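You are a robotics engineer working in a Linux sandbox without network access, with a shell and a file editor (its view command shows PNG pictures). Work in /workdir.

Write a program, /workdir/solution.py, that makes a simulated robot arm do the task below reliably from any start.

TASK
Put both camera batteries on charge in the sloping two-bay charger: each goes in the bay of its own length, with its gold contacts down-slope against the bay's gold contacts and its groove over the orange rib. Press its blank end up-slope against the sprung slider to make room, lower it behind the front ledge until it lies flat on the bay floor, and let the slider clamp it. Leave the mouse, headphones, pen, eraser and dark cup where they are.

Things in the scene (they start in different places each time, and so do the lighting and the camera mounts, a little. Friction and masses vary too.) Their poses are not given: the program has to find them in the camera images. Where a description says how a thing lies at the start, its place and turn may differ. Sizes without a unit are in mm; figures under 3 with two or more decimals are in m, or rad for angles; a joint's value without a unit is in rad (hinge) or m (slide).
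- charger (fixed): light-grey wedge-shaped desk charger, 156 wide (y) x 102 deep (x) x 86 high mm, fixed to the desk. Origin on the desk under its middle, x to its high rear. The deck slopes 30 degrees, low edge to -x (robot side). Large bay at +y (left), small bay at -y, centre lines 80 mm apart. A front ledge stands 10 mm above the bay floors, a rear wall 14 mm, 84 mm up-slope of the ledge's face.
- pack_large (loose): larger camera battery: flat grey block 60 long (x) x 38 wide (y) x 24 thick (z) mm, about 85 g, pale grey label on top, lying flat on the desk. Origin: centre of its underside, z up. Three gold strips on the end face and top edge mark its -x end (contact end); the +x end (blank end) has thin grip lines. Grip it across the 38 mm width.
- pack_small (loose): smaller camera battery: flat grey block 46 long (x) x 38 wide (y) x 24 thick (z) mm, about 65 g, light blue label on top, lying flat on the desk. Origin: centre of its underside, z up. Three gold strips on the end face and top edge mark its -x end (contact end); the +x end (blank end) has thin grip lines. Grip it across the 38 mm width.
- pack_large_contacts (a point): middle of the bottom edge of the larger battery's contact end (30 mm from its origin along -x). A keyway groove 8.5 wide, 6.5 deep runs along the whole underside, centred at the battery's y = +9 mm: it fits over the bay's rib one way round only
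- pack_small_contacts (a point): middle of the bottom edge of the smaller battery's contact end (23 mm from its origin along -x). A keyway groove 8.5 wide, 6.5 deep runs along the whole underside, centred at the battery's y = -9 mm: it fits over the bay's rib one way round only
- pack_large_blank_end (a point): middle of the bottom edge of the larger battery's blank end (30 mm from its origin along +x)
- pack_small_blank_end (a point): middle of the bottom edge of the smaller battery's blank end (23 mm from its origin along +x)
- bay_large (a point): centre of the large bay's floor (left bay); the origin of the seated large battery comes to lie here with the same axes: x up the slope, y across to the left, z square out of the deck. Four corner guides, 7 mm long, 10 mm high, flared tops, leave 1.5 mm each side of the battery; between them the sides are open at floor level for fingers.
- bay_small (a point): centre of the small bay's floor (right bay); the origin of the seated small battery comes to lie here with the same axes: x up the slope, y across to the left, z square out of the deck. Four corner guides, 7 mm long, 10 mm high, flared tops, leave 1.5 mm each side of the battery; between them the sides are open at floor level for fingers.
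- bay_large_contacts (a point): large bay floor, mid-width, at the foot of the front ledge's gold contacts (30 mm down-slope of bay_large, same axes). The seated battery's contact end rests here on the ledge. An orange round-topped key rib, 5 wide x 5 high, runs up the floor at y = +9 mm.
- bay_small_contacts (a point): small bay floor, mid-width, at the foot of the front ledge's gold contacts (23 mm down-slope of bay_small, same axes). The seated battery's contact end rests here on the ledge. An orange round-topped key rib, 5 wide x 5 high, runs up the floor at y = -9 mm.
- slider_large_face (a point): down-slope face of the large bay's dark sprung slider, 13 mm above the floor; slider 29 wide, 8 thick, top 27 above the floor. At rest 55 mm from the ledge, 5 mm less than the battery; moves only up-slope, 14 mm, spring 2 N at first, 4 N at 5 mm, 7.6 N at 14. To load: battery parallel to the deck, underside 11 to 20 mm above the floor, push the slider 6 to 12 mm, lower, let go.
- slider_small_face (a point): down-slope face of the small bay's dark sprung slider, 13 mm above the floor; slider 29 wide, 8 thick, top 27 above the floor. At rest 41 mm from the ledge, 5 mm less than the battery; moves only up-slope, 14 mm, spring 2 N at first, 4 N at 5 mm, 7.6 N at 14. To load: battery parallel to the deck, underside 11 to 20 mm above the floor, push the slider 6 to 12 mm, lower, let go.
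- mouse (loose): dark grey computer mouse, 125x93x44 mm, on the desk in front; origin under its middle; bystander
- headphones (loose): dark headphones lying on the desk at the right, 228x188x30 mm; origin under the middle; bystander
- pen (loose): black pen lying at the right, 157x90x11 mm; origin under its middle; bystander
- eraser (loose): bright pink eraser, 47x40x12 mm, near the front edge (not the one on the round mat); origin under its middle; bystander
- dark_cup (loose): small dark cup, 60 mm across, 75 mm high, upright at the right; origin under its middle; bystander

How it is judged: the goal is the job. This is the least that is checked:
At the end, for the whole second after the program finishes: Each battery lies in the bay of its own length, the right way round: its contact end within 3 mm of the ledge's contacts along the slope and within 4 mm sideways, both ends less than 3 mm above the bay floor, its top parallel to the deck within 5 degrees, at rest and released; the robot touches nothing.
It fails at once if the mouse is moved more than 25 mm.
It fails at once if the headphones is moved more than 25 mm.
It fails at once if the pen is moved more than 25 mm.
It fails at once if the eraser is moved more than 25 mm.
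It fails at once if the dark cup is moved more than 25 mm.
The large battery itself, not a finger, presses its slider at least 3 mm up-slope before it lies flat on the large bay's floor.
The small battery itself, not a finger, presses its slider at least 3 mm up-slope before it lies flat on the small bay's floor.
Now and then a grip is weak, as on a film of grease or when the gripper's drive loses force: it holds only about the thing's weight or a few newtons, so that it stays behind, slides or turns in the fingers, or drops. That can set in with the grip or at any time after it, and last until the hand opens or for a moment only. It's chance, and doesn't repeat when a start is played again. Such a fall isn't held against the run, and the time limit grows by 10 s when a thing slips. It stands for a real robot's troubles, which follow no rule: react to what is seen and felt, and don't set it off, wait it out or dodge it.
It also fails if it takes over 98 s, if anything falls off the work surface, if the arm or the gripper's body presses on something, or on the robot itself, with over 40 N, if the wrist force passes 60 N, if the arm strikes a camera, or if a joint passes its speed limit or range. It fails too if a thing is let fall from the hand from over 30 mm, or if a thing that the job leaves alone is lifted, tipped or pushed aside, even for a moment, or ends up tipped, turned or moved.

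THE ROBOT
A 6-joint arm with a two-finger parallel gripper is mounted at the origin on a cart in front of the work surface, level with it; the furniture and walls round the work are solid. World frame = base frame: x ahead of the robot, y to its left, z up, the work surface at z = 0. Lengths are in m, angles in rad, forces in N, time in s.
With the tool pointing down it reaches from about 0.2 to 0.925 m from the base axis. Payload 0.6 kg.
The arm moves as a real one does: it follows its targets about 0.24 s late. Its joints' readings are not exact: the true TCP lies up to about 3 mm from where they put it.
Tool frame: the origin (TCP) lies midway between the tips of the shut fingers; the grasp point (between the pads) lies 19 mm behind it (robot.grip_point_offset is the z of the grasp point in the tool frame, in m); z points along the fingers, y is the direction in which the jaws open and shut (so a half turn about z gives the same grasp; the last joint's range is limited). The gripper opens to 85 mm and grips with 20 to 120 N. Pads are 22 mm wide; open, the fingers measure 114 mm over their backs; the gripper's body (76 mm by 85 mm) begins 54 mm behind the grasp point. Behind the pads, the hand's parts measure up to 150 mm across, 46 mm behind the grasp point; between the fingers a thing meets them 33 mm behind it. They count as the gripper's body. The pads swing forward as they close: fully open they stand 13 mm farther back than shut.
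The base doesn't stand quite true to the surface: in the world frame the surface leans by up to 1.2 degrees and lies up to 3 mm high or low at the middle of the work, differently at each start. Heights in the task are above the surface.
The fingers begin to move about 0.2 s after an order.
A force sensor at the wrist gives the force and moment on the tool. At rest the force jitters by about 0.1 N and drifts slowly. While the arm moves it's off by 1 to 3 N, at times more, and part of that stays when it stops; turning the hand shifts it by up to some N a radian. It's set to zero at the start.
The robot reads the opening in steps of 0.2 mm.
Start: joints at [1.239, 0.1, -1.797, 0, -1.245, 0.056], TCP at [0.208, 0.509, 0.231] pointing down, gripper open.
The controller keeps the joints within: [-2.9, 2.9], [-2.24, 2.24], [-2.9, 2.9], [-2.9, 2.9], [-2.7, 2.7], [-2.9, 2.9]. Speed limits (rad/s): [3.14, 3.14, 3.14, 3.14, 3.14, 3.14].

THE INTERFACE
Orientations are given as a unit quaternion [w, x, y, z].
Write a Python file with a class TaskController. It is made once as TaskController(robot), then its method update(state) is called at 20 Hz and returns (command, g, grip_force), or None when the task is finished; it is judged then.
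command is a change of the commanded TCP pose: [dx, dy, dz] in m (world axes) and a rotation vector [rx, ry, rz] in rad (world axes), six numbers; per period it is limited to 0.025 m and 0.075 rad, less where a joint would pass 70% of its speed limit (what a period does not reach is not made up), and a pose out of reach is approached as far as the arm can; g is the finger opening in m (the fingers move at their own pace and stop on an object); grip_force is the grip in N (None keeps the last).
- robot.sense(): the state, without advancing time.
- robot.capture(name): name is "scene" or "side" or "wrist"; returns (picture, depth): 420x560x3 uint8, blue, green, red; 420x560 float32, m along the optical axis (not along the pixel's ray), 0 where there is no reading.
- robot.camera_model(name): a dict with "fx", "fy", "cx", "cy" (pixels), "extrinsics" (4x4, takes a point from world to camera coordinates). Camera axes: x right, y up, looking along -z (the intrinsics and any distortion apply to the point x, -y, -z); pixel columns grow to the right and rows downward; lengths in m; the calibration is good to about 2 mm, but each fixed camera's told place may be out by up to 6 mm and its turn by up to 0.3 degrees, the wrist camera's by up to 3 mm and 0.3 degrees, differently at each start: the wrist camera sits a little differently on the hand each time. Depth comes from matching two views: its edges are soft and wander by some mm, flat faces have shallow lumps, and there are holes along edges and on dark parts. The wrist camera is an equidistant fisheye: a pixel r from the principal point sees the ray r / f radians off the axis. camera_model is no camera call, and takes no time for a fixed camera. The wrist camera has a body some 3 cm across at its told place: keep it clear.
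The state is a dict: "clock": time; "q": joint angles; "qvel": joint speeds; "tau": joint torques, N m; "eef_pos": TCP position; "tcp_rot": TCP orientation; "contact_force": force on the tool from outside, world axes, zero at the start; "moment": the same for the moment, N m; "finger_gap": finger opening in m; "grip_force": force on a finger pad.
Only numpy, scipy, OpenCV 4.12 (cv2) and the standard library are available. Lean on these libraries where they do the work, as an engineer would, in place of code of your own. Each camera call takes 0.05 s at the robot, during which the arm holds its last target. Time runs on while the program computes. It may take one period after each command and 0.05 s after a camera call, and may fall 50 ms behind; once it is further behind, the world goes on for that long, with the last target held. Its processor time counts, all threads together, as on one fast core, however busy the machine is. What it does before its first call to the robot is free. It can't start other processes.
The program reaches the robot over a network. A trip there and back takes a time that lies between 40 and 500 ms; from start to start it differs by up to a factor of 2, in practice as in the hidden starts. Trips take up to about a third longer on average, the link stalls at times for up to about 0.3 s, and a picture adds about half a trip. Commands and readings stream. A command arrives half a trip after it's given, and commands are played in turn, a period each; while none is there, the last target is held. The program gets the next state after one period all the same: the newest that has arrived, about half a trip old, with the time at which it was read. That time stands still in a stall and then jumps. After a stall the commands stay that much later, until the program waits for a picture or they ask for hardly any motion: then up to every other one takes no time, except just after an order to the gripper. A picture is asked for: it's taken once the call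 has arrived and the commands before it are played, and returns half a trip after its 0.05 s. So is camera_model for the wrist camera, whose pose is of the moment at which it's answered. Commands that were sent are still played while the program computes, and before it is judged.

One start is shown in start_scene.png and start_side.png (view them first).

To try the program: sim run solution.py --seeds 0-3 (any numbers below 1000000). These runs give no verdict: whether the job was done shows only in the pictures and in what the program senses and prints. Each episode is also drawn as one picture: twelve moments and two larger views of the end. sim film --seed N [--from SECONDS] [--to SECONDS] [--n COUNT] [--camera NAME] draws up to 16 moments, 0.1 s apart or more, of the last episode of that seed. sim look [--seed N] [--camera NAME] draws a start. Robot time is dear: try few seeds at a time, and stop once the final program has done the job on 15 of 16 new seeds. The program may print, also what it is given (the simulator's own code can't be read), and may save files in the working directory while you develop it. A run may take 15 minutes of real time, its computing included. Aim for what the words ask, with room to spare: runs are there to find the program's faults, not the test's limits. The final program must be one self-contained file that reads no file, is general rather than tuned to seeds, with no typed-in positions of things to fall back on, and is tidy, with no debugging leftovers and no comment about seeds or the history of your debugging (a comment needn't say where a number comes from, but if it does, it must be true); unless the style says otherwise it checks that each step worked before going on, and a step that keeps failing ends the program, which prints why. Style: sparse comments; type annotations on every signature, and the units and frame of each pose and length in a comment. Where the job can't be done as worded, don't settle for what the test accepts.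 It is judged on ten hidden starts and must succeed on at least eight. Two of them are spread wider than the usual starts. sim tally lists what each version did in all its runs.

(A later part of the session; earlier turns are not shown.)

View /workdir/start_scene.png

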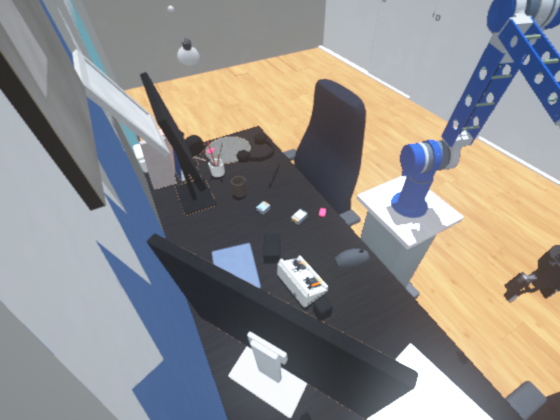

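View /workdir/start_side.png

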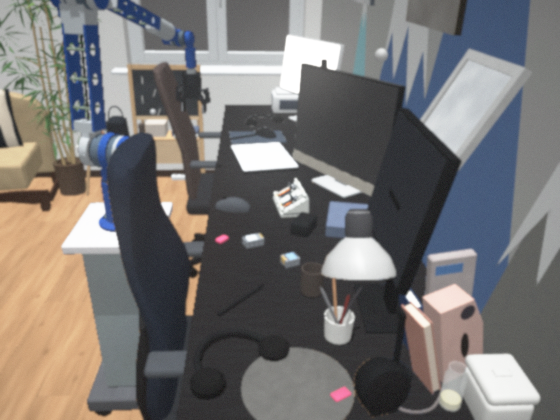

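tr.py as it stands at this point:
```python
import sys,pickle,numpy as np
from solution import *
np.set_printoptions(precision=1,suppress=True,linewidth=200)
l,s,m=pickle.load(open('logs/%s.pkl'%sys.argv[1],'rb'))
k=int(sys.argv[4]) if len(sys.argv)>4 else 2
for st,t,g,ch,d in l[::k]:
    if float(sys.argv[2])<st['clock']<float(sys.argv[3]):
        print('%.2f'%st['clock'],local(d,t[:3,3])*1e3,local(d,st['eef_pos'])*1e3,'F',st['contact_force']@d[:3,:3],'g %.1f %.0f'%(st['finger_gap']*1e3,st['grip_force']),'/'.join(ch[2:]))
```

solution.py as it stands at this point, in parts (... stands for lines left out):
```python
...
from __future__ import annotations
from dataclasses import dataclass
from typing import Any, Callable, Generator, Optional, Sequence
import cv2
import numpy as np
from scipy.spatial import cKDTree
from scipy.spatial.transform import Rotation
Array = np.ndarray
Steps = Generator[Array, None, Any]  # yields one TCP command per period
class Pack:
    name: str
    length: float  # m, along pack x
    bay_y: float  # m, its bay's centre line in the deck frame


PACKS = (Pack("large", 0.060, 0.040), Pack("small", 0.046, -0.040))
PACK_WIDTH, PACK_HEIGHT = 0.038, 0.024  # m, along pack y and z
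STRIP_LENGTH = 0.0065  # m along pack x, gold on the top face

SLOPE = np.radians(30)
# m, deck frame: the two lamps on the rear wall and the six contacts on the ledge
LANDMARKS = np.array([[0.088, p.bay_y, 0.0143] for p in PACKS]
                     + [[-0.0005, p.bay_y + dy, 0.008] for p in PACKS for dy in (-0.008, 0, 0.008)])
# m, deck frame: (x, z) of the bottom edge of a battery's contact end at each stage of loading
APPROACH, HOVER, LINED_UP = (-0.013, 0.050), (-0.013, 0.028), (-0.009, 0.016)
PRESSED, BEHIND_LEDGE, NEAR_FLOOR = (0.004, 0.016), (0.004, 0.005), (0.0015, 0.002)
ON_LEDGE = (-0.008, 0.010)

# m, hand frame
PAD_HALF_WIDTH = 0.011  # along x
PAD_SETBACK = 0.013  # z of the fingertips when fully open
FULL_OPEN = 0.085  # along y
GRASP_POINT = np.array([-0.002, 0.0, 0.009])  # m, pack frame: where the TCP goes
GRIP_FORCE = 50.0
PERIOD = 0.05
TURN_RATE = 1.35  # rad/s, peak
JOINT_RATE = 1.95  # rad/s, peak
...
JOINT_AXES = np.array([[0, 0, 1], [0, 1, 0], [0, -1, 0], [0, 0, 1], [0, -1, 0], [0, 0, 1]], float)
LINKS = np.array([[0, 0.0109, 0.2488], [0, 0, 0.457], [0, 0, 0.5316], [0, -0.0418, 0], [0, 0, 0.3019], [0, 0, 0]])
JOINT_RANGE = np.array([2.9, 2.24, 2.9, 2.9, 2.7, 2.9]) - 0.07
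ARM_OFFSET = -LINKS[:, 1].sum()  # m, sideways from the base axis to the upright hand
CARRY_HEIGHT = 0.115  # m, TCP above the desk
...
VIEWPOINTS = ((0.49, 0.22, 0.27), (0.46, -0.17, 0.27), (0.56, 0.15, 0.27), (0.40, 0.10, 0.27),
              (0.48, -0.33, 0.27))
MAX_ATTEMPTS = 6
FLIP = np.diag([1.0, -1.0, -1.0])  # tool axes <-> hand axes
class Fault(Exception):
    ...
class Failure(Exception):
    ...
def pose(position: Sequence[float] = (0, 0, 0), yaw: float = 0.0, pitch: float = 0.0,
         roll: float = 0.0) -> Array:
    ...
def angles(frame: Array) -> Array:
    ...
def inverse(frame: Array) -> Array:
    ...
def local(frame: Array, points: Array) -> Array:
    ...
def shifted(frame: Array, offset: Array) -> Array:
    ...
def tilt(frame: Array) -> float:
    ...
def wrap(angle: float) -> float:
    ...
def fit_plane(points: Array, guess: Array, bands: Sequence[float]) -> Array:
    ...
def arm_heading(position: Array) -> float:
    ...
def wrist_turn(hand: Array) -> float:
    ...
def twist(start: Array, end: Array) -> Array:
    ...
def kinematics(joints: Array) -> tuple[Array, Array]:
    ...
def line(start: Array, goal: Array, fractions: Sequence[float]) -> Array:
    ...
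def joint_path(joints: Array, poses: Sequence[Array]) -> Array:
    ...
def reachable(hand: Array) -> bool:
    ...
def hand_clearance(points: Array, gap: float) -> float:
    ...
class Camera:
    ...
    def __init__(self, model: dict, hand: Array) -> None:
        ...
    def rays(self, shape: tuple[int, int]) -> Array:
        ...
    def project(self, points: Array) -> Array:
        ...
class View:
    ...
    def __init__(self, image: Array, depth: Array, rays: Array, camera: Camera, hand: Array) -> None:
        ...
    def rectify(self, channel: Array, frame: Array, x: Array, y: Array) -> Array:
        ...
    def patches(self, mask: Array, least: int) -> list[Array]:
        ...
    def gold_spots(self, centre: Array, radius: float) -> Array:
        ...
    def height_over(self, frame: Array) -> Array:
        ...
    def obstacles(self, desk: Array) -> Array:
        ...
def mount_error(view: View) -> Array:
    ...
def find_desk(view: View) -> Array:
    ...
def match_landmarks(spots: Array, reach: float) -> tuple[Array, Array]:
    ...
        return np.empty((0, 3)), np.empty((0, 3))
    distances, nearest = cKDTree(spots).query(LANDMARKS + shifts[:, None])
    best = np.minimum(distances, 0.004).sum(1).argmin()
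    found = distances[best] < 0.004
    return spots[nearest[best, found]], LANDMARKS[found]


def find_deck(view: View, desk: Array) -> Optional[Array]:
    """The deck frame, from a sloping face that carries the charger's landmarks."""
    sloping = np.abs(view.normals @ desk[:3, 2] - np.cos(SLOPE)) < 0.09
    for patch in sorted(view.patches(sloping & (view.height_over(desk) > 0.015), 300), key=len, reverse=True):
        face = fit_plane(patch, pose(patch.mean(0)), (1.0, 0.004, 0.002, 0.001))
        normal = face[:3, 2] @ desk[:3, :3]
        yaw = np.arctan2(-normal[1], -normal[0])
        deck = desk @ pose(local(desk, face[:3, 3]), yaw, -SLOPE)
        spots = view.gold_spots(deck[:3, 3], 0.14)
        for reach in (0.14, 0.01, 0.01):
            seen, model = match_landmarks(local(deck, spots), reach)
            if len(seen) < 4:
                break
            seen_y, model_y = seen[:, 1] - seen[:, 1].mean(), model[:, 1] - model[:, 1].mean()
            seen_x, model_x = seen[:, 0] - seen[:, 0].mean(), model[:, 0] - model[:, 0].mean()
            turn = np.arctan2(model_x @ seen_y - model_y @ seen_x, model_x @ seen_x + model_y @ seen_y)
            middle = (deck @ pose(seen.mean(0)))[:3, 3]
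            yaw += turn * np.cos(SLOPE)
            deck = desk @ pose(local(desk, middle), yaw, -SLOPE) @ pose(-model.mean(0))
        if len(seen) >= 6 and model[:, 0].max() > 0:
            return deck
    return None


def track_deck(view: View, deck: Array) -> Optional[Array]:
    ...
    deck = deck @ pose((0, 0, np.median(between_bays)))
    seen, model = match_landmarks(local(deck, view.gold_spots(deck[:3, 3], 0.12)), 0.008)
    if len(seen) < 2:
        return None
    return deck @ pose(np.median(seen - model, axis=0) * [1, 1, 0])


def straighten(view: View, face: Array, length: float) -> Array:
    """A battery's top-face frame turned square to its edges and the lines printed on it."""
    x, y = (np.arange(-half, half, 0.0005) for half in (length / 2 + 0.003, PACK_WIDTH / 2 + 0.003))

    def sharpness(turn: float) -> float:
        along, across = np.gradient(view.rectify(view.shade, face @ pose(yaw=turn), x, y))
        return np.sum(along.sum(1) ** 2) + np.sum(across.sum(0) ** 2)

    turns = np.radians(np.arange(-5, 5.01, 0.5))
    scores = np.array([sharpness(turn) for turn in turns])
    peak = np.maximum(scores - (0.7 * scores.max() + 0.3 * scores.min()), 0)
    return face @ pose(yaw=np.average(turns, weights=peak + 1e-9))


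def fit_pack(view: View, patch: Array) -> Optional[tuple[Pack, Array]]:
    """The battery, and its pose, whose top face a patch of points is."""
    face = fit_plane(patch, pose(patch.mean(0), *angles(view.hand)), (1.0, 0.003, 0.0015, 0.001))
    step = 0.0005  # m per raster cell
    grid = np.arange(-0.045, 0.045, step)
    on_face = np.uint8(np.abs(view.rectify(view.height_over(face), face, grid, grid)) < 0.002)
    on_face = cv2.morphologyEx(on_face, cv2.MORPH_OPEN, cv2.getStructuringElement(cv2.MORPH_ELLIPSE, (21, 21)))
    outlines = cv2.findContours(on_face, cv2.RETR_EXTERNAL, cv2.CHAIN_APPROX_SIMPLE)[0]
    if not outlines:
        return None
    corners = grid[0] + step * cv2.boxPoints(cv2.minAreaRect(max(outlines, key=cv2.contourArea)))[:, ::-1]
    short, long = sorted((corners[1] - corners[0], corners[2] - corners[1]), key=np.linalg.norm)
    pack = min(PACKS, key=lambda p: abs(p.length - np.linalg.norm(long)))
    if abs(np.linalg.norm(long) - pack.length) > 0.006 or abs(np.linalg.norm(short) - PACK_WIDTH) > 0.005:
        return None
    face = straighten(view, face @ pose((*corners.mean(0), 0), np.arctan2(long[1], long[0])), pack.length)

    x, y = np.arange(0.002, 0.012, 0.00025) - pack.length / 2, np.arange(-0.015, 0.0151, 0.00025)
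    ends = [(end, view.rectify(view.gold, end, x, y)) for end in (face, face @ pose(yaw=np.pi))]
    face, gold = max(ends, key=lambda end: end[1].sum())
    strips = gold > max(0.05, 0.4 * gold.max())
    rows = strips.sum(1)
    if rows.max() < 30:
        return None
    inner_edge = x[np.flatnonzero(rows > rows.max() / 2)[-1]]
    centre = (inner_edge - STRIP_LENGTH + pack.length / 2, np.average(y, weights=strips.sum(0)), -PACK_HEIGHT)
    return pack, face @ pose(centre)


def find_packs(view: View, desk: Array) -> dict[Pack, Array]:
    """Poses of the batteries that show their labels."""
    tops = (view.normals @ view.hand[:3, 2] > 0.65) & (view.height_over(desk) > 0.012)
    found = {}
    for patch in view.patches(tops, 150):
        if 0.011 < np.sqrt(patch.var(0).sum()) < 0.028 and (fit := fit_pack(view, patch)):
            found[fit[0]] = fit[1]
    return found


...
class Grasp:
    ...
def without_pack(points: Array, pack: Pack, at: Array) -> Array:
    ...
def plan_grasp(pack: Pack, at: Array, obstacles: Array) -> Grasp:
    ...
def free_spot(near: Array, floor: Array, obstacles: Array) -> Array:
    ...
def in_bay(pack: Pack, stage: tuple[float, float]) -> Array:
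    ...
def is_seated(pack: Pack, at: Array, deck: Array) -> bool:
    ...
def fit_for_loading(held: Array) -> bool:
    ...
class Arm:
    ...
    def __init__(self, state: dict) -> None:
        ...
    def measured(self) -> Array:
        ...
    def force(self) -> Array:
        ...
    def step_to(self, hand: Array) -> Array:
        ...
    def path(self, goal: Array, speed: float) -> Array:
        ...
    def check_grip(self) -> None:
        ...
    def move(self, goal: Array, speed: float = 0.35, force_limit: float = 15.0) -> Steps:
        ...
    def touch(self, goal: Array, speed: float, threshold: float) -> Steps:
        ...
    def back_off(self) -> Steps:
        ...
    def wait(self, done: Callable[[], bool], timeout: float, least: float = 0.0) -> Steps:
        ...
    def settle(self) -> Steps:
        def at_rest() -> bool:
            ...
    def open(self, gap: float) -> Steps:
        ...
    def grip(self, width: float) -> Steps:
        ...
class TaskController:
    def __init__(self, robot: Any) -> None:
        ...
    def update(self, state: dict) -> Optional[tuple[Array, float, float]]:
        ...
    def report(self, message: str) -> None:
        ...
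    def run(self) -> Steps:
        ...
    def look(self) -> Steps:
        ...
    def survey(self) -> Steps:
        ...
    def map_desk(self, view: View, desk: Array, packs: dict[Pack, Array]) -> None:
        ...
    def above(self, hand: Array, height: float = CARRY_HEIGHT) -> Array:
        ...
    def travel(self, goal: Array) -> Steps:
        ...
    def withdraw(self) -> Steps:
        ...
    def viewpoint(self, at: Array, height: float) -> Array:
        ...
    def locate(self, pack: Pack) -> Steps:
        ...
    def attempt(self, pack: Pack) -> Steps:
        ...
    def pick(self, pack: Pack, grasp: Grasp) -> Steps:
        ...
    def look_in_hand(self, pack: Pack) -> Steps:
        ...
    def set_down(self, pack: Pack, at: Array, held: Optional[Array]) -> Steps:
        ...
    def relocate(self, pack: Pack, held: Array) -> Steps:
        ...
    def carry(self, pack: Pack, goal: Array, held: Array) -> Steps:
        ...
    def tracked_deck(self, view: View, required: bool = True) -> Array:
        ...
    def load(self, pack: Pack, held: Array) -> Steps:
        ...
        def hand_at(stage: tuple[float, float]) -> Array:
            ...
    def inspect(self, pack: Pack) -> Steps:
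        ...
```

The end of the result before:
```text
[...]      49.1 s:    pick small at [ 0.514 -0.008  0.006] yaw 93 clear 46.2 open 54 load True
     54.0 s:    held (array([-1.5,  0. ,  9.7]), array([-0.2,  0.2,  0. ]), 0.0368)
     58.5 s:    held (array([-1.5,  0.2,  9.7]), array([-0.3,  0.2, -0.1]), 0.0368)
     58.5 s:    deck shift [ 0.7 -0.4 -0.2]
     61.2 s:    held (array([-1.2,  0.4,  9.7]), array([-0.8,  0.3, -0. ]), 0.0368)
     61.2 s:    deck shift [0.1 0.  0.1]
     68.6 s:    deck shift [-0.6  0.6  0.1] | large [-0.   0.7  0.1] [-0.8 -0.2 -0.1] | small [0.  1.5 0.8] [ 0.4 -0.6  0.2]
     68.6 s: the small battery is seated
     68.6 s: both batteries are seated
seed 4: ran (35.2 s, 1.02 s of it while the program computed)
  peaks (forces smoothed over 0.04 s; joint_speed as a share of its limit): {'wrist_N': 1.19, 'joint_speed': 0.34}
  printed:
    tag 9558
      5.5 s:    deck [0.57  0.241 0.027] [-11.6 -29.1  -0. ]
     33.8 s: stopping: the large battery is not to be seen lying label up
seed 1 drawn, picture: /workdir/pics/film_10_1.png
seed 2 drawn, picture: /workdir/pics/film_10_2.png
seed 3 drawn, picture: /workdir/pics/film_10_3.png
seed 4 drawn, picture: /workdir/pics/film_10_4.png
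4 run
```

```bash
cd /workdir; cat > off3.py <<'E'
import pickle,sys,numpy as np
import solution
from solution import *
np.set_printoptions(precision=1,suppress=True,linewidth=200)
def views(tag):
    l,s,m=pickle.load(open('logs/%s.pkl'%tag,'rb'))
    cam=Camera(m,np.eye(4));rays=cam.rays((420,560))
    for x in s:
        cam.mount=x['mount'];yield x,View(*x['raw'],rays,cam,x['hand'])
if __name__=='__main__':
  o=[]
  for a in sys.argv[1:]:
    tag,i=a.split(':');x,v=list(views(tag))[int(i)]
    print(a,[p.name for p in find_packs(v,find_desk(v))])
    g=cv2.applyColorMap(np.uint8(np.clip(v.gold*800,0,255)),20)
    n=cv2.applyColorMap(np.uint8(np.clip((v.normals@v.hand[:3,2])*255,0,255)),20)
    o.append(np.hstack([x['raw'][0],g,n]))
  cv2.imwrite('o.png',np.vstack(o))
E
python3 off3.py 3626:3 7197:2 9558:2 7850:13
```

View /workdir/o.png

```text
3626:3 []
7197:2 []
9558:2 []
7850:13 ['large', 'small']
```

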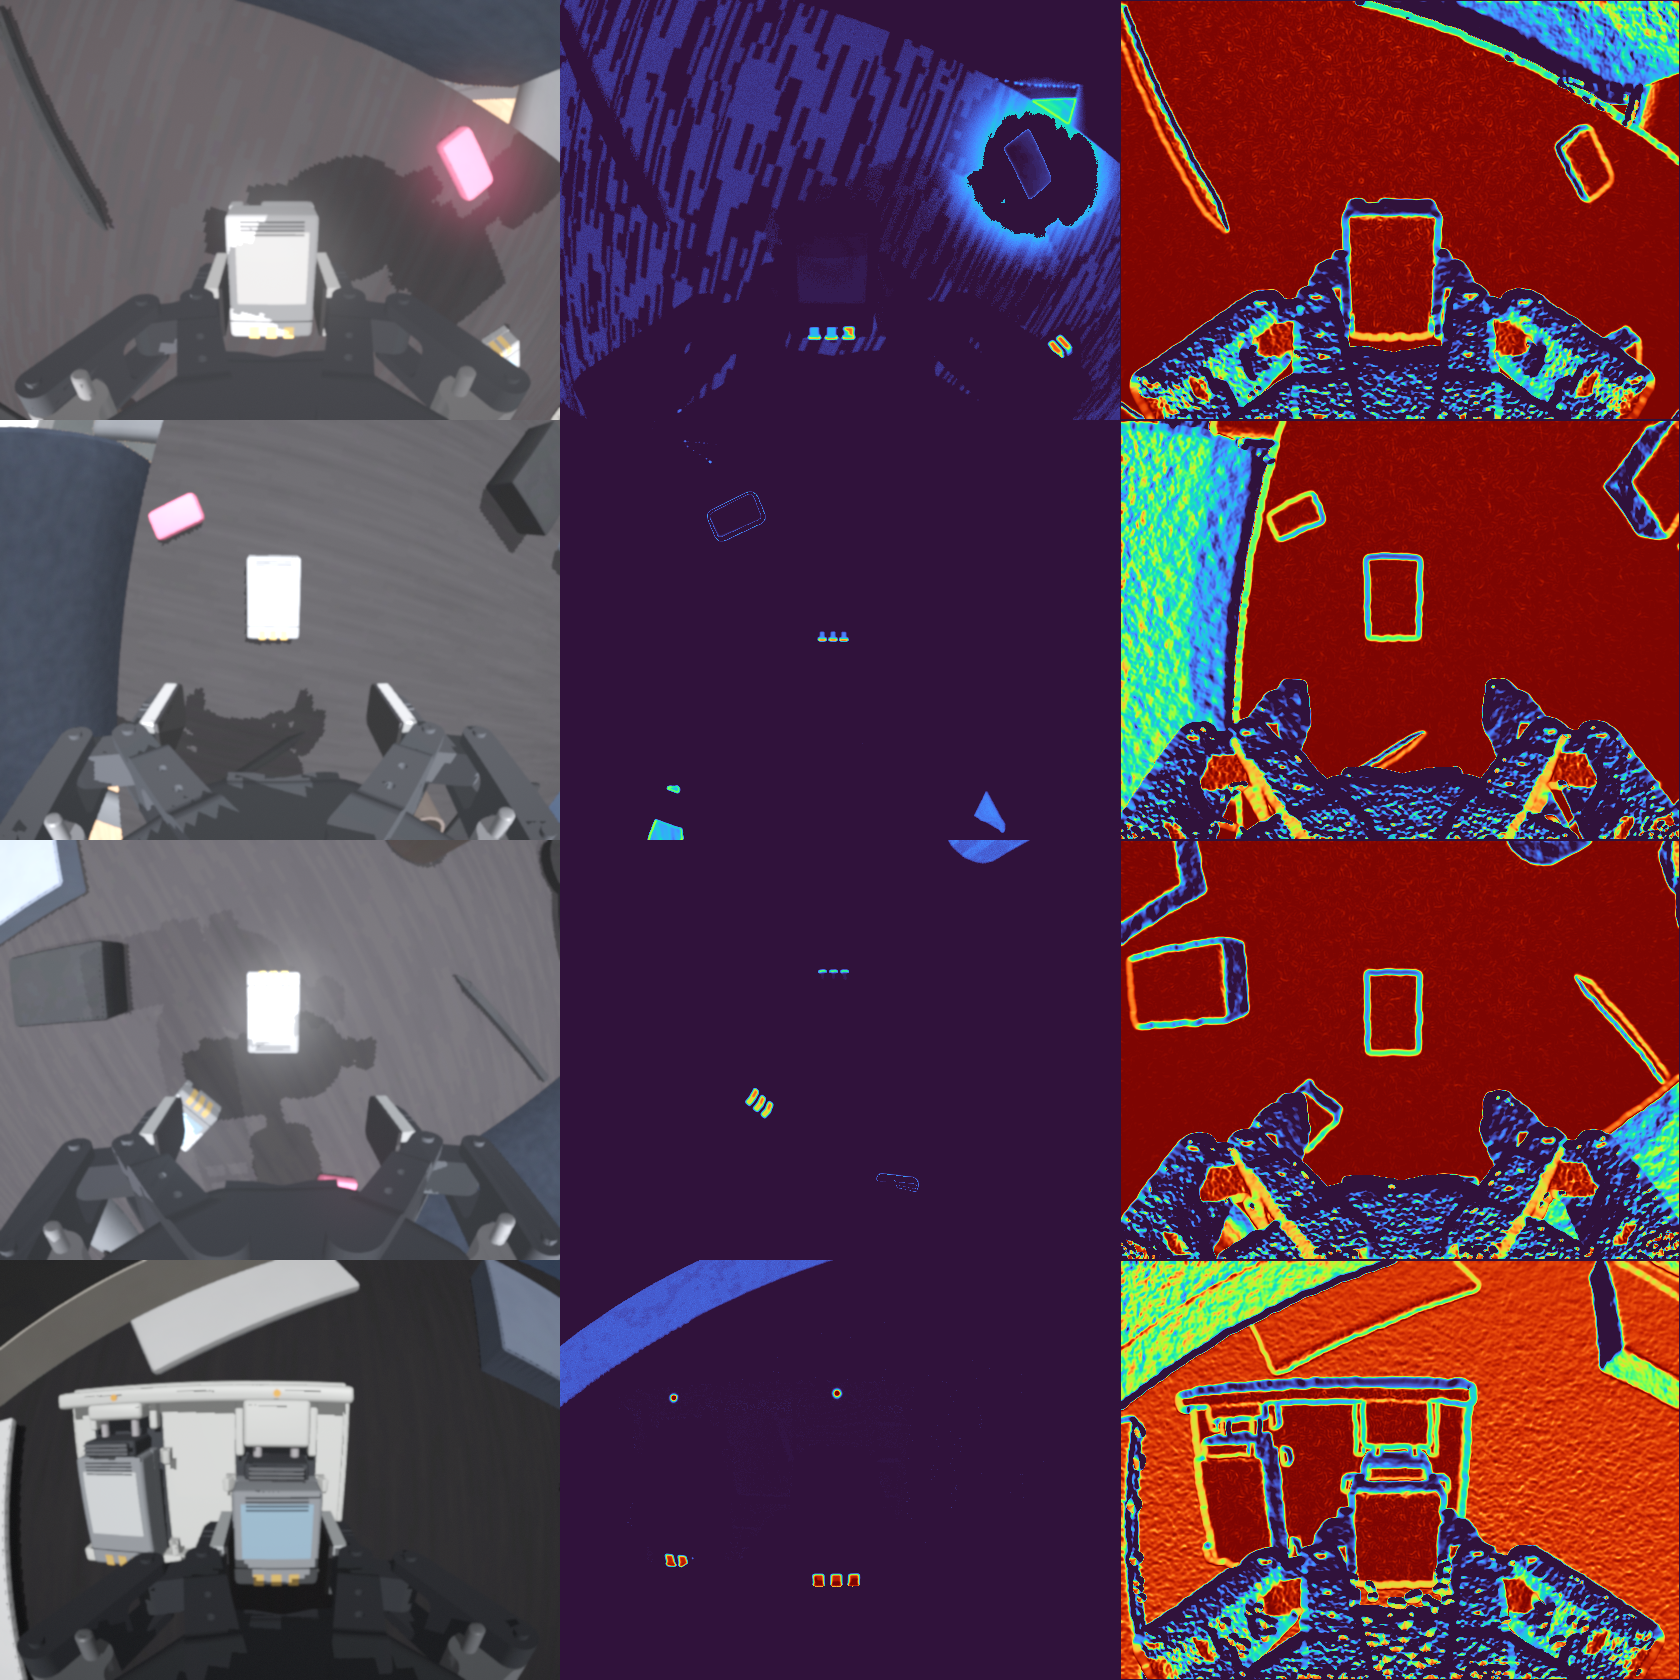

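```bash
cd /workdir; cp solution.py old1.py; cat > ed.py <<'E'
s=open('solution.py').read()
def rep(a,b):
    global s
    assert s.count(a)==1,(s.count(a),a)
    s=s.replace(a,b)
def between(a,b,new):
    global s
    i=s.index(a);j=s.index(b,i);s=s[:i]+new+s[j:]
def save(): open('solution.py','w').write(s)
E
python3 - <<'E'
from ed import *
between("def find_deck","def straighten",'''def align_deck(view: View, deck: Array, reach: float) -> tuple[Array, Array]:
    """The deck frame slid and turned in its plane onto the landmarks, and the landmarks used."""
    spots = view.gold_spots(deck[:3, 3], 0.12 + reach / 2)
    for _ in range(2):
        seen, model = match_landmarks(local(deck, spots), reach)
        if len(seen) < 2:
            break
        spread_seen, spread_model = ((p[:, :2] - p[:, :2].mean(0)) @ [1, 1j] for p in (seen, model))
        turn = np.angle(np.vdot(spread_model, spread_seen)) if np.abs(spread_model).max() > 0.03 else 0.0
        deck = deck @ pose(seen.mean(0) * [1, 1, 0], turn) @ pose(-model.mean(0) * [1, 1, 0])
    return deck, model


def find_deck(view: View, desk: Array) -> Optional[Array]:
    """The deck frame, from a sloping face that carries the charger's landmarks."""
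    sloping = np.abs(view.normals @ desk[:3, 2] - np.cos(SLOPE)) < 0.09
    for patch in sorted(view.patches(sloping & (view.height_over(desk) > 0.015), 300), key=len, reverse=True):
        face = fit_plane(patch, pose(patch.mean(0)), (1.0, 0.004, 0.002, 0.001))
        normal = face[:3, 2] @ desk[:3, :3]
        deck = desk @ pose(local(desk, face[:3, 3]), np.arctan2(-normal[1], -normal[0]), -SLOPE)
        deck, landmarks = align_deck(view, deck, 0.14)
        if len(landmarks) >= 6 and landmarks[:, 0].max() > 0:
            origin, yaw, _ = local(desk, deck[:3, 3]), *angles(inverse(desk) @ deck)[:2]
            return desk @ pose(origin, yaw, -SLOPE)
    return None


def track_deck(view: View, deck: Array) -> Optional[Array]:
    """The deck frame moved to where this view shows it."""
    x, y, z = local(deck, view.points[::2, ::2][view.valid[::2, ::2]]).T
    between_bays = z[(np.abs(x - 0.045) < 0.032) & (np.abs(y) < 0.014) & (np.abs(z) < 0.007)]
    if len(between_bays) < 50:
        return None
    deck, landmarks = align_deck(view, deck @ pose((0, 0, np.median(between_bays))), 0.01)
    return deck if len(landmarks) >= 2 else None


''')
rep("""            origin, yaw, _ = local(desk, deck[:3, 3]), *angles(inverse(desk) @ deck)[:2]
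            return desk @ pose(origin, yaw, -SLOPE)
""","""            return desk @ pose(local(desk, deck[:3, 3]), angles(inverse(desk) @ deck)[0], -SLOPE)
""")
between("def fit_pack","def find_packs",'''def strip_contrast(view: View, face: Array, length: float) -> float:
    """How strongly the three gold strips show at the -x end of a top-face frame."""
    x, y = np.arange(-0.002, 0.007, 0.0005) - length / 2, np.arange(-0.012, 0.012, 0.0005)
    gold = view.rectify(view.gold, face, x, y)
    return float(np.abs(gold @ np.exp(2j * np.pi * y / STRIP_PITCH)).mean() / len(y))


def fit_pack(view: View, patch: Array) -> Optional[tuple[Pack, Array]]:
    """The battery, and its pose, whose top face a patch of points is."""
    face = fit_plane(patch, pose(patch.mean(0), *angles(view.hand)), (1.0, 0.003, 0.0015, 0.001))
    height = view.height_over(face)
    step = 0.0005  # m per raster cell
    grid = np.arange(-0.045, 0.045, step)

    def outline(frame: Array) -> Array:
        on_face = np.uint8(np.abs(view.rectify(height, frame, grid, grid)) < 0.002)
        on_face = cv2.morphologyEx(on_face, cv2.MORPH_OPEN, cv2.getStructuringElement(cv2.MORPH_ELLIPSE, (21, 21)))
        labels = cv2.connectedComponents(on_face)[1]
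        return (labels > 0) & (labels == labels[len(grid) // 2, len(grid) // 2])

    cells = np.argwhere(outline(face))
    if not len(cells):
        return None
    corners = grid[0] + step * cv2.boxPoints(cv2.minAreaRect(cells.astype(np.float32)))
    short, long = sorted((corners[1] - corners[0], corners[2] - corners[1]), key=np.linalg.norm)
    pack = min(PACKS, key=lambda p: abs(p.length - np.linalg.norm(long)))
    if abs(np.linalg.norm(long) - pack.length) > 0.006 or abs(np.linalg.norm(short) - PACK_WIDTH) > 0.005:
        return None
    face = straighten(view, face @ pose((*corners.mean(0), 0), np.arctan2(long[1], long[0])), pack.length)
    ends = [face, face @ pose(yaw=np.pi)]
    contrast = [strip_contrast(view, end, pack.length) for end in ends]
    if max(contrast) < max(0.004, 2 * min(contrast)):
        return None
    face = ends[int(np.argmax(contrast))]
    mask = outline(face)
    along, across = (grid[m.sum(1) > m.sum(1).max() / 2] for m in (mask, mask.T))
    if not len(along):
        return None
    return pack, face @ pose((along[0] + pack.length / 2, across.mean(), -PACK_HEIGHT))


''')
rep("STRIP_LENGTH = 0.0065  # m along pack x, gold on the top face","STRIP_PITCH = 0.008  # m between the gold strips, on the batteries and on the ledge")
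rep("[[-0.0005, p.bay_y + dy, 0.008] for p in PACKS for dy in (-0.008, 0, 0.008)]","[[-0.0005, p.bay_y + i * STRIP_PITCH, 0.008] for p in PACKS for i in (-1, 0, 1)]")
save()
E
cat > off4.py <<'E'
from off3 import *
import old1,glob
sc=solution.strip_contrast;C=[]
def w(*a): c=sc(*a);C.append(c);return c
solution.strip_contrast=w
for tag in sys.argv[1:]:
  ref=None
  for i,(x,v) in enumerate(views(tag)):
    desk=find_desk(v);C.clear();p=find_packs(v,desk);c=np.round(C,3).tolist();o={k.name:a for k,a in old1.find_packs(v,desk).items()}
    msg='%s %d %.1f %s'%(tag,i,x['t'],c)
    for k,a in p.items(): msg+=' %s %s'%(k.name,local(a,o[k.name][:3,3])[:2]*1e3 if k.name in o else 'new')
    for k in o:
        if k not in [q.name for q in p]: msg+=' LOST '+k
    d=find_deck(v,desk) if i==0 else track_deck(v,x['deck']) if i>1 else None
    if d is not None:
        if ref is None: ref=d
        msg+=' deck %s %.2f'%((inverse(ref)@d@pose((.03,0,0)))[:3,3]*1e3-[30,0,0],np.degrees(angles(inverse(ref)@d)[0]))
    print(msg)
E
python3 off4.py 9272 7850 3626 7197 9558
```

```text
9272 0 2.5 [0.0, 0.056, 0.029, 0.0, 0.0, 0.003] small [-0.3 -0. ] large [-5.2 -0.7] deck [-0. -0. -0.] 0.00
9272 1 5.4 [0.0, 0.025, 0.027, 0.0, 0.0, 0.0] small [-4.  -1.1] large [-3.   1.1]
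9272 2 7.6 [0.053, 0.0] large [-2.8  0. ]
9272 3 11.9 [0.055, 0.0] large [-2.3 -0.2]
9272 4 15.9 [0.069, 0.0, 0.0, 0.077] large [-2.3 -0.1] small [0.2 0.3] deck [ 2.6 -2.7 -2.1] 0.24
9272 5 19.3 [0.069, 0.0, 0.076, 0.0] large [-2.5  0.1] small [ 1.  -0.2] deck [ 3.3 -2.9 -2.3] 0.17
9272 6 26.3 [0.052, 0.0, 0.0, 0.072] large [-2.   0.6] small [-0.   0.9] deck [ 2.3 -2.4 -1.8] 0.07
9272 7 29.4 [0.058, 0.0] small [-2.8 -0.4] deck [ 2.3 -2.7 -0. ] -0.95
9272 8 34.0 [0.047, 0.0] small [-2.5 -0.1]
9272 9 37.8 [0.052, 0.0, 0.066, 0.0] large [-1.5  1.5] small [-2.8  0.4] deck [ 2.7 -3.1 -2.1] 0.03
9272 10 40.3 [0.044, 0.0, 0.066, 0.0] large [-3.8  3.9] small [-2.8  0.2] deck [ 3.2 -3.3 -2.1] 0.15
9272 11 46.7 [0.052, 0.0, 0.053, 0.0] large [-2.5  0.7] small [-1.8 -0.6] deck [ 2.3 -2.6 -1.8] 0.31
7850 0 2.7 [0.0, 0.037] small [-1.3  1.5] deck [-0.  0.  0.] -0.00
7850 1 5.9 [0.0, 0.027, 0.0, 0.026] small [-2.5 -0.9] large [-4.3  0.5]
7850 2 9.2 [0.048, 0.0] large [-2.3 -0. ]
7850 3 13.9 [0.048, 0.0] large [-2.5 -0. ]
7850 4 19.3 [0.073, 0.0] large [-2.5 -0.6] deck [ 3.2 -3.3 -2.4] -0.11
7850 5 22.1 [0.071, 0.0] large [-3.  -0.9] deck [ 3.7 -3.4 -2.2] -0.03
7850 6 29.1 [0.057, 0.0] large [-1.5  0.4] deck [ 2.8 -3.2 -2.1] -0.12
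7850 7 32.1 [0.0, 0.055] small [-1.2  0.3]
7850 8 36.8 [0.0, 0.065] small [0.3 0.1]
7850 9 40.9 [0.0, 0.066] small [ 0.5 -0. ]
7850 10 49.1 [0.056, 0.0] small [-2.3  0.1]
7850 11 54.0 [0.048, 0.0] small [-2.3 -0. ]
7850 12 58.5 [0.054, 0.0, 0.064, 0.0] large [-1.8  1.1] small [-2.  -0.3] deck [ 3.4 -3.5 -2.2] -0.11
7850 13 61.2 [0.04, 0.0, 0.067, 0.0] large [-5.5  4.8] small [-2.8 -0.4] deck [ 3.5 -3.4 -2.1] -0.10
7850 14 68.6 [0.057, 0.0, 0.057, 0.0] large [-1.5  0.2] small [-2.3 -0.5] deck [ 2.9 -2.7 -2. ] -0.16
3626 0 2.7 [0.031, 0.0] small [-3.8 -1.1] deck [ 0. -0.  0.] 0.00
3626 1 6.0 [0.035, 0.0, 0.0, 0.033] small [-3.   1.4] large [-1.3  1.4]
3626 2 9.9 [0.043, 0.0] large [-2.3 -0.2]
3626 3 14.6 [0.029, 0.0] large new
3626 4 19.6 [0.043, 0.0, 0.0, 0.039] large [-2.2  0.1] small [-4.3  0.6]
3626 5 24.4 [0.032, 0.0] large new
3626 6 29.4 [0.043, 0.0, 0.0, 0.041] large [-2.3  0.3] small [-2.5  0.6]
3626 7 34.2 []
3626 8 36.8 [0.044, 0.0, 0.0, 0.038] large [-2.5  0.2] small [-2.   0.5]
3626 9 41.7 [0.029, 0.0] large new
3626 10 46.4 [0.042, 0.0, 0.0, 0.036] large [-2.   0.5] small [-1.7  0.8]
3626 11 51.2 [0.027, 0.0] large new
3626 12 56.2 [0.039, 0.0, 0.0, 0.037] large [-2.  -0.1] small [-3.5  0.9]
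3626 13 61.0 [0.031, 0.0] large new
7197 0 2.7 [0.0, 0.042, 0.0, 0.021] small [-4.5  2.2] large [-3.5  0.8] deck [-0. -0. -0.] 0.00
7197 1 5.7 [0.001, 0.001, 0.0, 0.03, 0.0, 0.032] small [-4.5  1.2] large [-2.8  1.6]
7197 2 8.7 [0.019, 0.0] large new
7197 3 11.8 [0.0, 0.029, 0.0, 0.037] small [-5.7 -0.6] large [-2.8  1.1]
7197 4 14.7 [0.019, 0.0] large new
7197 5 17.9 [0.0, 0.043, 0.0, 0.02] small [-4.3  0.9] large [-3.8  0.4] deck [-0.2  0.2  0. ] -0.09
7197 6 21.2 [0.017, 0.0] large new
7197 7 24.2 [0.0, 0.03, 0.0, 0.031] small [-5.   1.1] large [-3.   1.2]
7197 8 27.3 [0.016, 0.0] large new
7197 9 30.3 [0.0, 0.036, 0.0, 0.016] small [-3.   2.8] large [-3.7  1.1] deck [0.1 0.2 0.3] -0.04
7197 10 33.6 [0.018, 0.0] large new
7197 11 36.7 [0.0, 0.045, 0.0, 0.029] small [-3.3  0.9] large [-4.5  1.4] deck [-0.2  1.   0.4] -0.01
7197 12 40.0 [0.019, 0.0] large new
7197 13 42.9 [0.0, 0.026, 0.0, 0.025] small [-4.8  0.9] large [-3.5  1. ]
7197 14 46.1 [0.018, 0.0] large new
9558 0 2.5 [0.0, 0.016, 0.0, 0.028] large [-3.8  4.5] small [-4.   0.7] deck [ 0. -0.  0.] 0.00
9558 1 5.5 [0.0, 0.024, 0.0, 0.04] large [-3.3  1.5] small [-1.8  1.9]
9558 2 7.6 [0.0, 0.007] large new
9558 3 9.5 [0.001, 0.001, 0.0, 0.015, 0.0, 0.032] large new small [-4.   0.8]
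9558 4 12.3 [0.0, 0.015, 0.0, 0.028] large [-3.8  2.6] small [-4.5  1.5] deck [-0.3  0.4  0.2] 0.10
9558 5 15.1 [0.0, 0.008] large new
9558 6 17.2 [0.0, 0.022, 0.0, 0.04] large [-2.8  1.1] small [-0.5  1.2]
9558 7 19.1 [0.0, 0.007, 0.0, 0.0] large new
9558 8 21.8 [0.0, 0.018, 0.0, 0.03] large [-4.5  3.4] small [-4.   1.2] deck [ 0.1 -0.3  1. ] -0.24
9558 9 24.4 [0.0, 0.007] large new
9558 10 26.9 [0.0, 0.024, 0.0, 0.032] large [-6.8  1.5] small [-3.3  0.4] deck [-0.7  1.7  1.2] -0.03
9558 11 29.5 [0.0, 0.008] large new
9558 12 31.6 [0.0, 0.025, 0.0, 0.033] large [-3.2  0. ] small [-4.   0.8]
9558 13 33.8 [0.0, 0.008, 0.0, 0.0] large new
```

```bash
cd /workdir; python3 tr.py 7850 61 67.5 3;  python3 tr.py 7850 22 27.5 3; cat > z.py <<'E'
from off3 import *
o=[]
for a in sys.argv[1:]:
    tag,i=a.split(':');x,v=list(views(tag))[int(i)];d=track_deck(v,x['deck'])
    X,Y=np.arange(.1,-.02,-.0002),np.arange(.08,-.08,-.0002)
    im=v.rectify(x['raw'][0],d@pose((0,0,.024)),X,Y)
    for y in (59,21,-21,-59): cv2.line(im,((80-y)*5,0),((80-y)*5,600),(0,160,0))
    for xx in (0,46,60): cv2.line(im,(0,(100-xx)*5),(800,(100-xx)*5),(0,160,0))
    o.append(im)
cv2.imwrite('o.png',np.hstack(o))
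E
python3 z.py 7850:14 9272:11
```

View /workdir/o.png

```text
61.35 [ 25.8 -39.6  25.7] [ 25.1 -40.   25.5] F [-5.8 -0.9 -0.9] g 36.8 53 load/move
61.55 [ 25.8 -39.6  25.6] [ 25.2 -40.   25.5] F [-5.8 -1.  -0.7] g 36.8 53 load/move
61.70 [ 25.8 -39.6  24.9] [ 25.2 -40.   25.5] F [-5.7 -0.9 -0.8] g 36.8 53 load/move
61.85 [ 25.8 -39.6  23.1] [ 25.3 -40.   25.5] F [-5.8 -1.1 -0.7] g 36.8 53 load/move
61.93 [ 25.8 -39.6  20.9] [ 25.7 -39.9  25.5] F [-5.8 -1.4 -0.6] g 36.8 53 load/move
62.15 [ 25.8 -39.6  18.7] [ 26.3 -39.6  25.6] F [-6.1 -1.7 -0.1] g 36.8 53 load/move
62.30 [ 25.8 -39.6  16.6] [ 26.3 -39.3  24.7] F [-6.1 -0.4  0.2] g 36.8 53 load/move
62.45 [ 25.8 -39.6  15.1] [ 26.1 -39.1  23. ] F [-6.1 -0.4  0.5] g 36.8 53 load/move
62.60 [ 25.8 -39.6  14.7] [ 26.1 -39.   20.9] F [-6.1 -0.3  0.3] g 36.8 53 load/move
62.73 [ 25.7 -39.6  14.6] [ 26.1 -39.   19. ] F [-6.  -0.3  0.2] g 36.8 53 load/move
62.88 [ 24.8 -39.6  13.5] [ 26.1 -39.   17.1] F [-5.9 -0.1  0.6] g 36.8 53 load/move
63.05 [ 23.7 -39.6  12.1] [ 26.1 -38.9  15.8] F [-6.2 -0.3  0.4] g 36.8 53 load/move
63.18 [ 23.3 -39.6  11.7] [ 26.1 -38.9  15.3] F [-6.2 -0.4  0.4] g 36.8 53 load/move
63.31 [ 23.3 -39.6  11.7] [ 26.  -38.8  14.8] F [-6.1 -0.8  0.3] g 36.8 53 load/settle/wait
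63.48 [ 23.3 -39.6  11.7] [ 25.8 -38.8  13.7] F [-5.8 -1.1  0.6] g 36.8 53 load/settle/wait
63.63 [ 23.3 -39.6  11.7] [ 25.2 -38.9  12.9] F [-5.7 -1.   0.5] g 36.8 53 load/settle/wait
63.78 [ 23.3 -39.6  11.7] [ 25.1 -38.9  12.6] F [-5.6 -1.2  0.4] g 36.8 53 load/settle/wait
63.95 [ 23.3 -39.6  11.7] [ 25.1 -38.9  12.5] F [-5.7 -1.   0.5] g 36.8 53 load/settle/wait
64.08 [ 23.3 -39.6  11.7] [ 25.  -38.9  12.5] F [-5.4 -1.3  0.4] g 36.8 53 load/settle/wait
64.25 [ 23.3 -39.6  11.7] [ 25.  -38.9  12.5] F [-5.6 -1.1  0.5] g 36.8 53 load/settle/wait
64.38 [ 23.3 -39.6  11.7] [ 25.  -38.9  12.5] F [-5.6 -1.1  0.5] g 36.8 53 load/settle/wait
64.55 [ 23.3 -39.6  11.7] [ 25.  -38.9  12.5] F [-5.6 -1.2  0.6] g 36.8 53 load/touch
64.68 [ 23.3 -39.6  11.4] [ 25.1 -38.9  12.5] F [-5.6 -1.3  0.4] g 36.8 53 load/touch
64.85 [ 23.3 -39.6  10.9] [ 25.1 -38.9  12.5] F [-5.6 -1.2  0.5] g 36.8 53 load/touch
65.00 [ 23.3 -39.6  10.3] [ 25.  -38.9  12.5] F [-5.7 -1.2  0.5] g 36.8 53 load/touch
65.14 [ 23.3 -39.6   9.8] [ 24.9 -38.9  12.2] F [-5.5 -1.1  0.7] g 36.8 53 load/touch
65.26 [ 23.3 -39.6   9.3] [ 24.8 -38.9  11.9] F [-5.7 -1.1  0.5] g 36.8 53 load/touch
65.42 [ 23.3 -39.6   9.1] [ 24.5 -38.9  11.3] F [-5.6 -1.   0.4] g 36.8 53 load/touch
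65.59 [ 23.3 -39.6   9.1] [ 24.2 -38.9  10.7] F [-5.4 -0.6  0.2] g 36.8 53 load/touch
65.68 [ 23.7 -39.3  10. ] [ 24.  -39.   10.3] F [-5.8 -0.4  5.9] g 36.8 53 load/touch/back_off
65.86 [ 24.  -39.   10.8] [ 24.1 -39.   10.3] F [-6.9 -0.7 10.6] g 36.8 54 load/open/wait
66.03 [ 24.  -39.   10.8] [ 24.1 -39.   10.3] F [-7.3 -0.7 11.2] g 36.8 54 load/open/wait
66.20 [ 24.  -39.   10.8] [ 24.1 -39.   10.3] F [-7.2 -0.3  8.1] g 36.8 54 load/open/wait
66.35 [ 24.  -39.   10.8] [ 24.6 -38.8  10.4] F [ 0.1 -0.4  0.4] g 40.4 0 load/open/wait
66.50 [ 24.  -39.   12.2] [ 27.  -37.6  11.2] F [0.1 0.  0.1] g 50.0 0 inspect/move
66.62 [ 23.9 -39.   23.3] [ 26.5 -38.   11.2] F [ 0.5 -0.3  0.6] g 50.0 0 inspect/move
66.78 [ 23.8 -39.   36.9] [ 25.1 -38.7  10.9] F [ 0.2 -0.2  0.5] g 50.0 0 inspect/move
66.95 [ 23.8 -39.   40.8] [ 24.3 -39.4  12.2] F [ 0.7 -0.4  0.2] g 50.0 0 inspect/move
67.10 [ 16.8 -24.4  59.3] [ 24.  -39.6  19.9] F [ 0.1 -0.1 -0.1] g 50.0 0 inspect/move
67.22 [ 5.7 -1.3 88.3] [ 24.4 -39.2  29.6] F [0.  0.1 0.7] g 50.0 0 inspect/move
67.40 [ 5.  0. 90.] [ 24.1 -38.1  38.9] F [ 0.5 -0.4  0.2] g 50.0 0 inspect/look/look/settle/wait
67.46 [ 5.  0. 90.] [ 22.5 -36.3  42.6] F [ 1.1 -1.4 -0.6] g 51.4 0 inspect/look/look/settle/wait
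22.17 [32.  40.7 25.4] [31.3 40.4 25.1] F [-5.9 -0.4 -2.2] g 36.8 54 load/move
22.35 [32.3 40.7 25.5] [31.4 40.4 25.1] F [-5.9 -0.4 -1.6] g 36.8 54 load/move
22.51 [32.3 40.7 25.1] [31.4 40.4 25.1] F [-5.9 -0.4 -1.8] g 36.8 54 load/move
22.66 [32.3 40.7 23.6] [31.9 40.3 25.2] F [-5.9 -1.  -1.4] g 36.8 54 load/move
22.81 [32.3 40.7 21.5] [32.4 40.3 25.3] F [-6.4 -1.5 -1.5] g 36.8 54 load/move
22.91 [32.3 40.7 19.3] [32.6 40.3 25.3] F [-6.3 -1.1 -1.5] g 36.8 54 load/move
23.10 [32.3 40.7 17.1] [32.6 40.7 24.6] F [-6.5 -0.8  0.1] g 36.8 54 load/move
23.26 [32.3 40.7 15.3] [32.2 40.9 22.8] F [-6.2 -0.5  0.1] g 36.8 54 load/move
23.36 [32.3 40.7 14.5] [32.2 41.  21.5] F [-5.9 -0.8 -0.2] g 36.8 54 load/move
23.52 [32.3 40.7 14.5] [32.2 41.1 19.1] F [-6.2 -0.4 -0.3] g 36.8 54 load/move
23.70 [31.7 40.7 13.7] [32.2 41.1 16.8] F [-6.3 -0.5 -0. ] g 36.8 54 load/move
23.82 [30.5 40.7 12.3] [32.2 41.1 15.8] F [-6.1 -0.4 -0.1] g 36.8 54 load/move
23.96 [29.9 40.7 11.5] [32.2 41.1 15.3] F [-6.3 -0.5  0. ] g 36.8 54 load/move
24.13 [29.8 40.7 11.5] [32.1 41.2 14.7] F [-6.3 -0.6  0. ] g 36.8 54 load/settle/wait
24.29 [29.8 40.7 11.5] [32.  41.2 13.8] F [-6.4 -1.9  3. ] g 36.8 55 load/settle/wait
24.46 [29.8 40.7 11.5] [31.8 41.1 13.1] F [-5.9 -1.9 -0.1] g 36.8 54 load/settle/wait
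24.56 [29.8 40.7 11.5] [31.2 40.8 12.5] F [-5.4 -1.9  0.2] g 36.8 54 load/settle/wait
24.75 [29.8 40.7 11.4] [31.1 40.8 12.3] F [-5.5 -2.   0.4] g 36.8 54 load/touch
24.91 [29.8 40.7 11.2] [31.1 40.8 12.2] F [-5.4 -2.   0.2] g 36.8 54 load/touch
25.06 [29.8 40.7 10.7] [31.1 40.8 12.2] F [-5.6 -1.9  0.4] g 36.8 54 load/touch
25.21 [29.8 40.7 10.1] [31.  40.8 12.2] F [-5.5 -2.2  0.5] g 36.8 54 load/touch
25.35 [29.8 40.7  9.5] [31.  40.8 12. ] F [-5.5 -2.   0.2] g 36.8 54 load/touch
25.48 [29.8 40.7  9.1] [30.8 40.7 11.6] F [-5.4 -2.1  0.3] g 36.8 54 load/touch
25.64 [29.8 40.7  8.9] [30.6 40.7 11. ] F [-5.3 -1.6  0.1] g 36.8 54 load/touch
25.80 [29.8 40.7  8.9] [30.2 40.7 10.3] F [-5.1 -1.4  0.2] g 36.8 54 load/touch
25.95 [29.8 40.7  8.9] [29.9 40.7  9.6] F [-5.2 -1.5  0. ] g 36.8 54 load/touch
26.07 [29.8 40.7  9. ] [29.9 40.7  9.3] F [-6.3 -2.1  4.3] g 36.8 55 load/touch/back_off
26.26 [29.9 40.7  9.8] [29.9 40.7  9.3] F [-6.3 -1.8  4.2] g 36.8 55 load/touch/back_off
26.40 [29.9 40.7  9.8] [29.9 40.7  9.3] F [-6.5 -1.9  5. ] g 36.8 55 load/open/wait
26.55 [29.9 40.7  9.8] [29.9 40.7  9.3] F [-6.6 -2.   5. ] g 36.8 55 load/open/wait
26.70 [29.9 40.7  9.8] [29.9 40.7  9.3] F [-6.7 -1.5  4.9] g 36.8 55 load/open/wait
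26.86 [29.9 40.7 10.3] [32.1 42.   9.9] F [ 0.1 -0.4  0.2] g 49.6 0 inspect/move
26.97 [29.8 40.7 21.8] [32.6 42.1 10.2] F [ 0.  -0.3  0.1] g 50.0 0 inspect/move
27.15 [29.7 40.7 37.3] [31.3 41.2 10. ] F [-0.  -0.4 -0.1] g 50.0 0 inspect/move
27.30 [28.8 39.3 41.5] [30.5 40.4 10.5] F [-0.3 -0.2 -0.4] g 50.0 0 inspect/move
27.42 [14.2 15.3 71.2] [30.1 39.9 14.9] F [ 0.2 -0.2 -0.6] g 50.0 0 inspect/move
```

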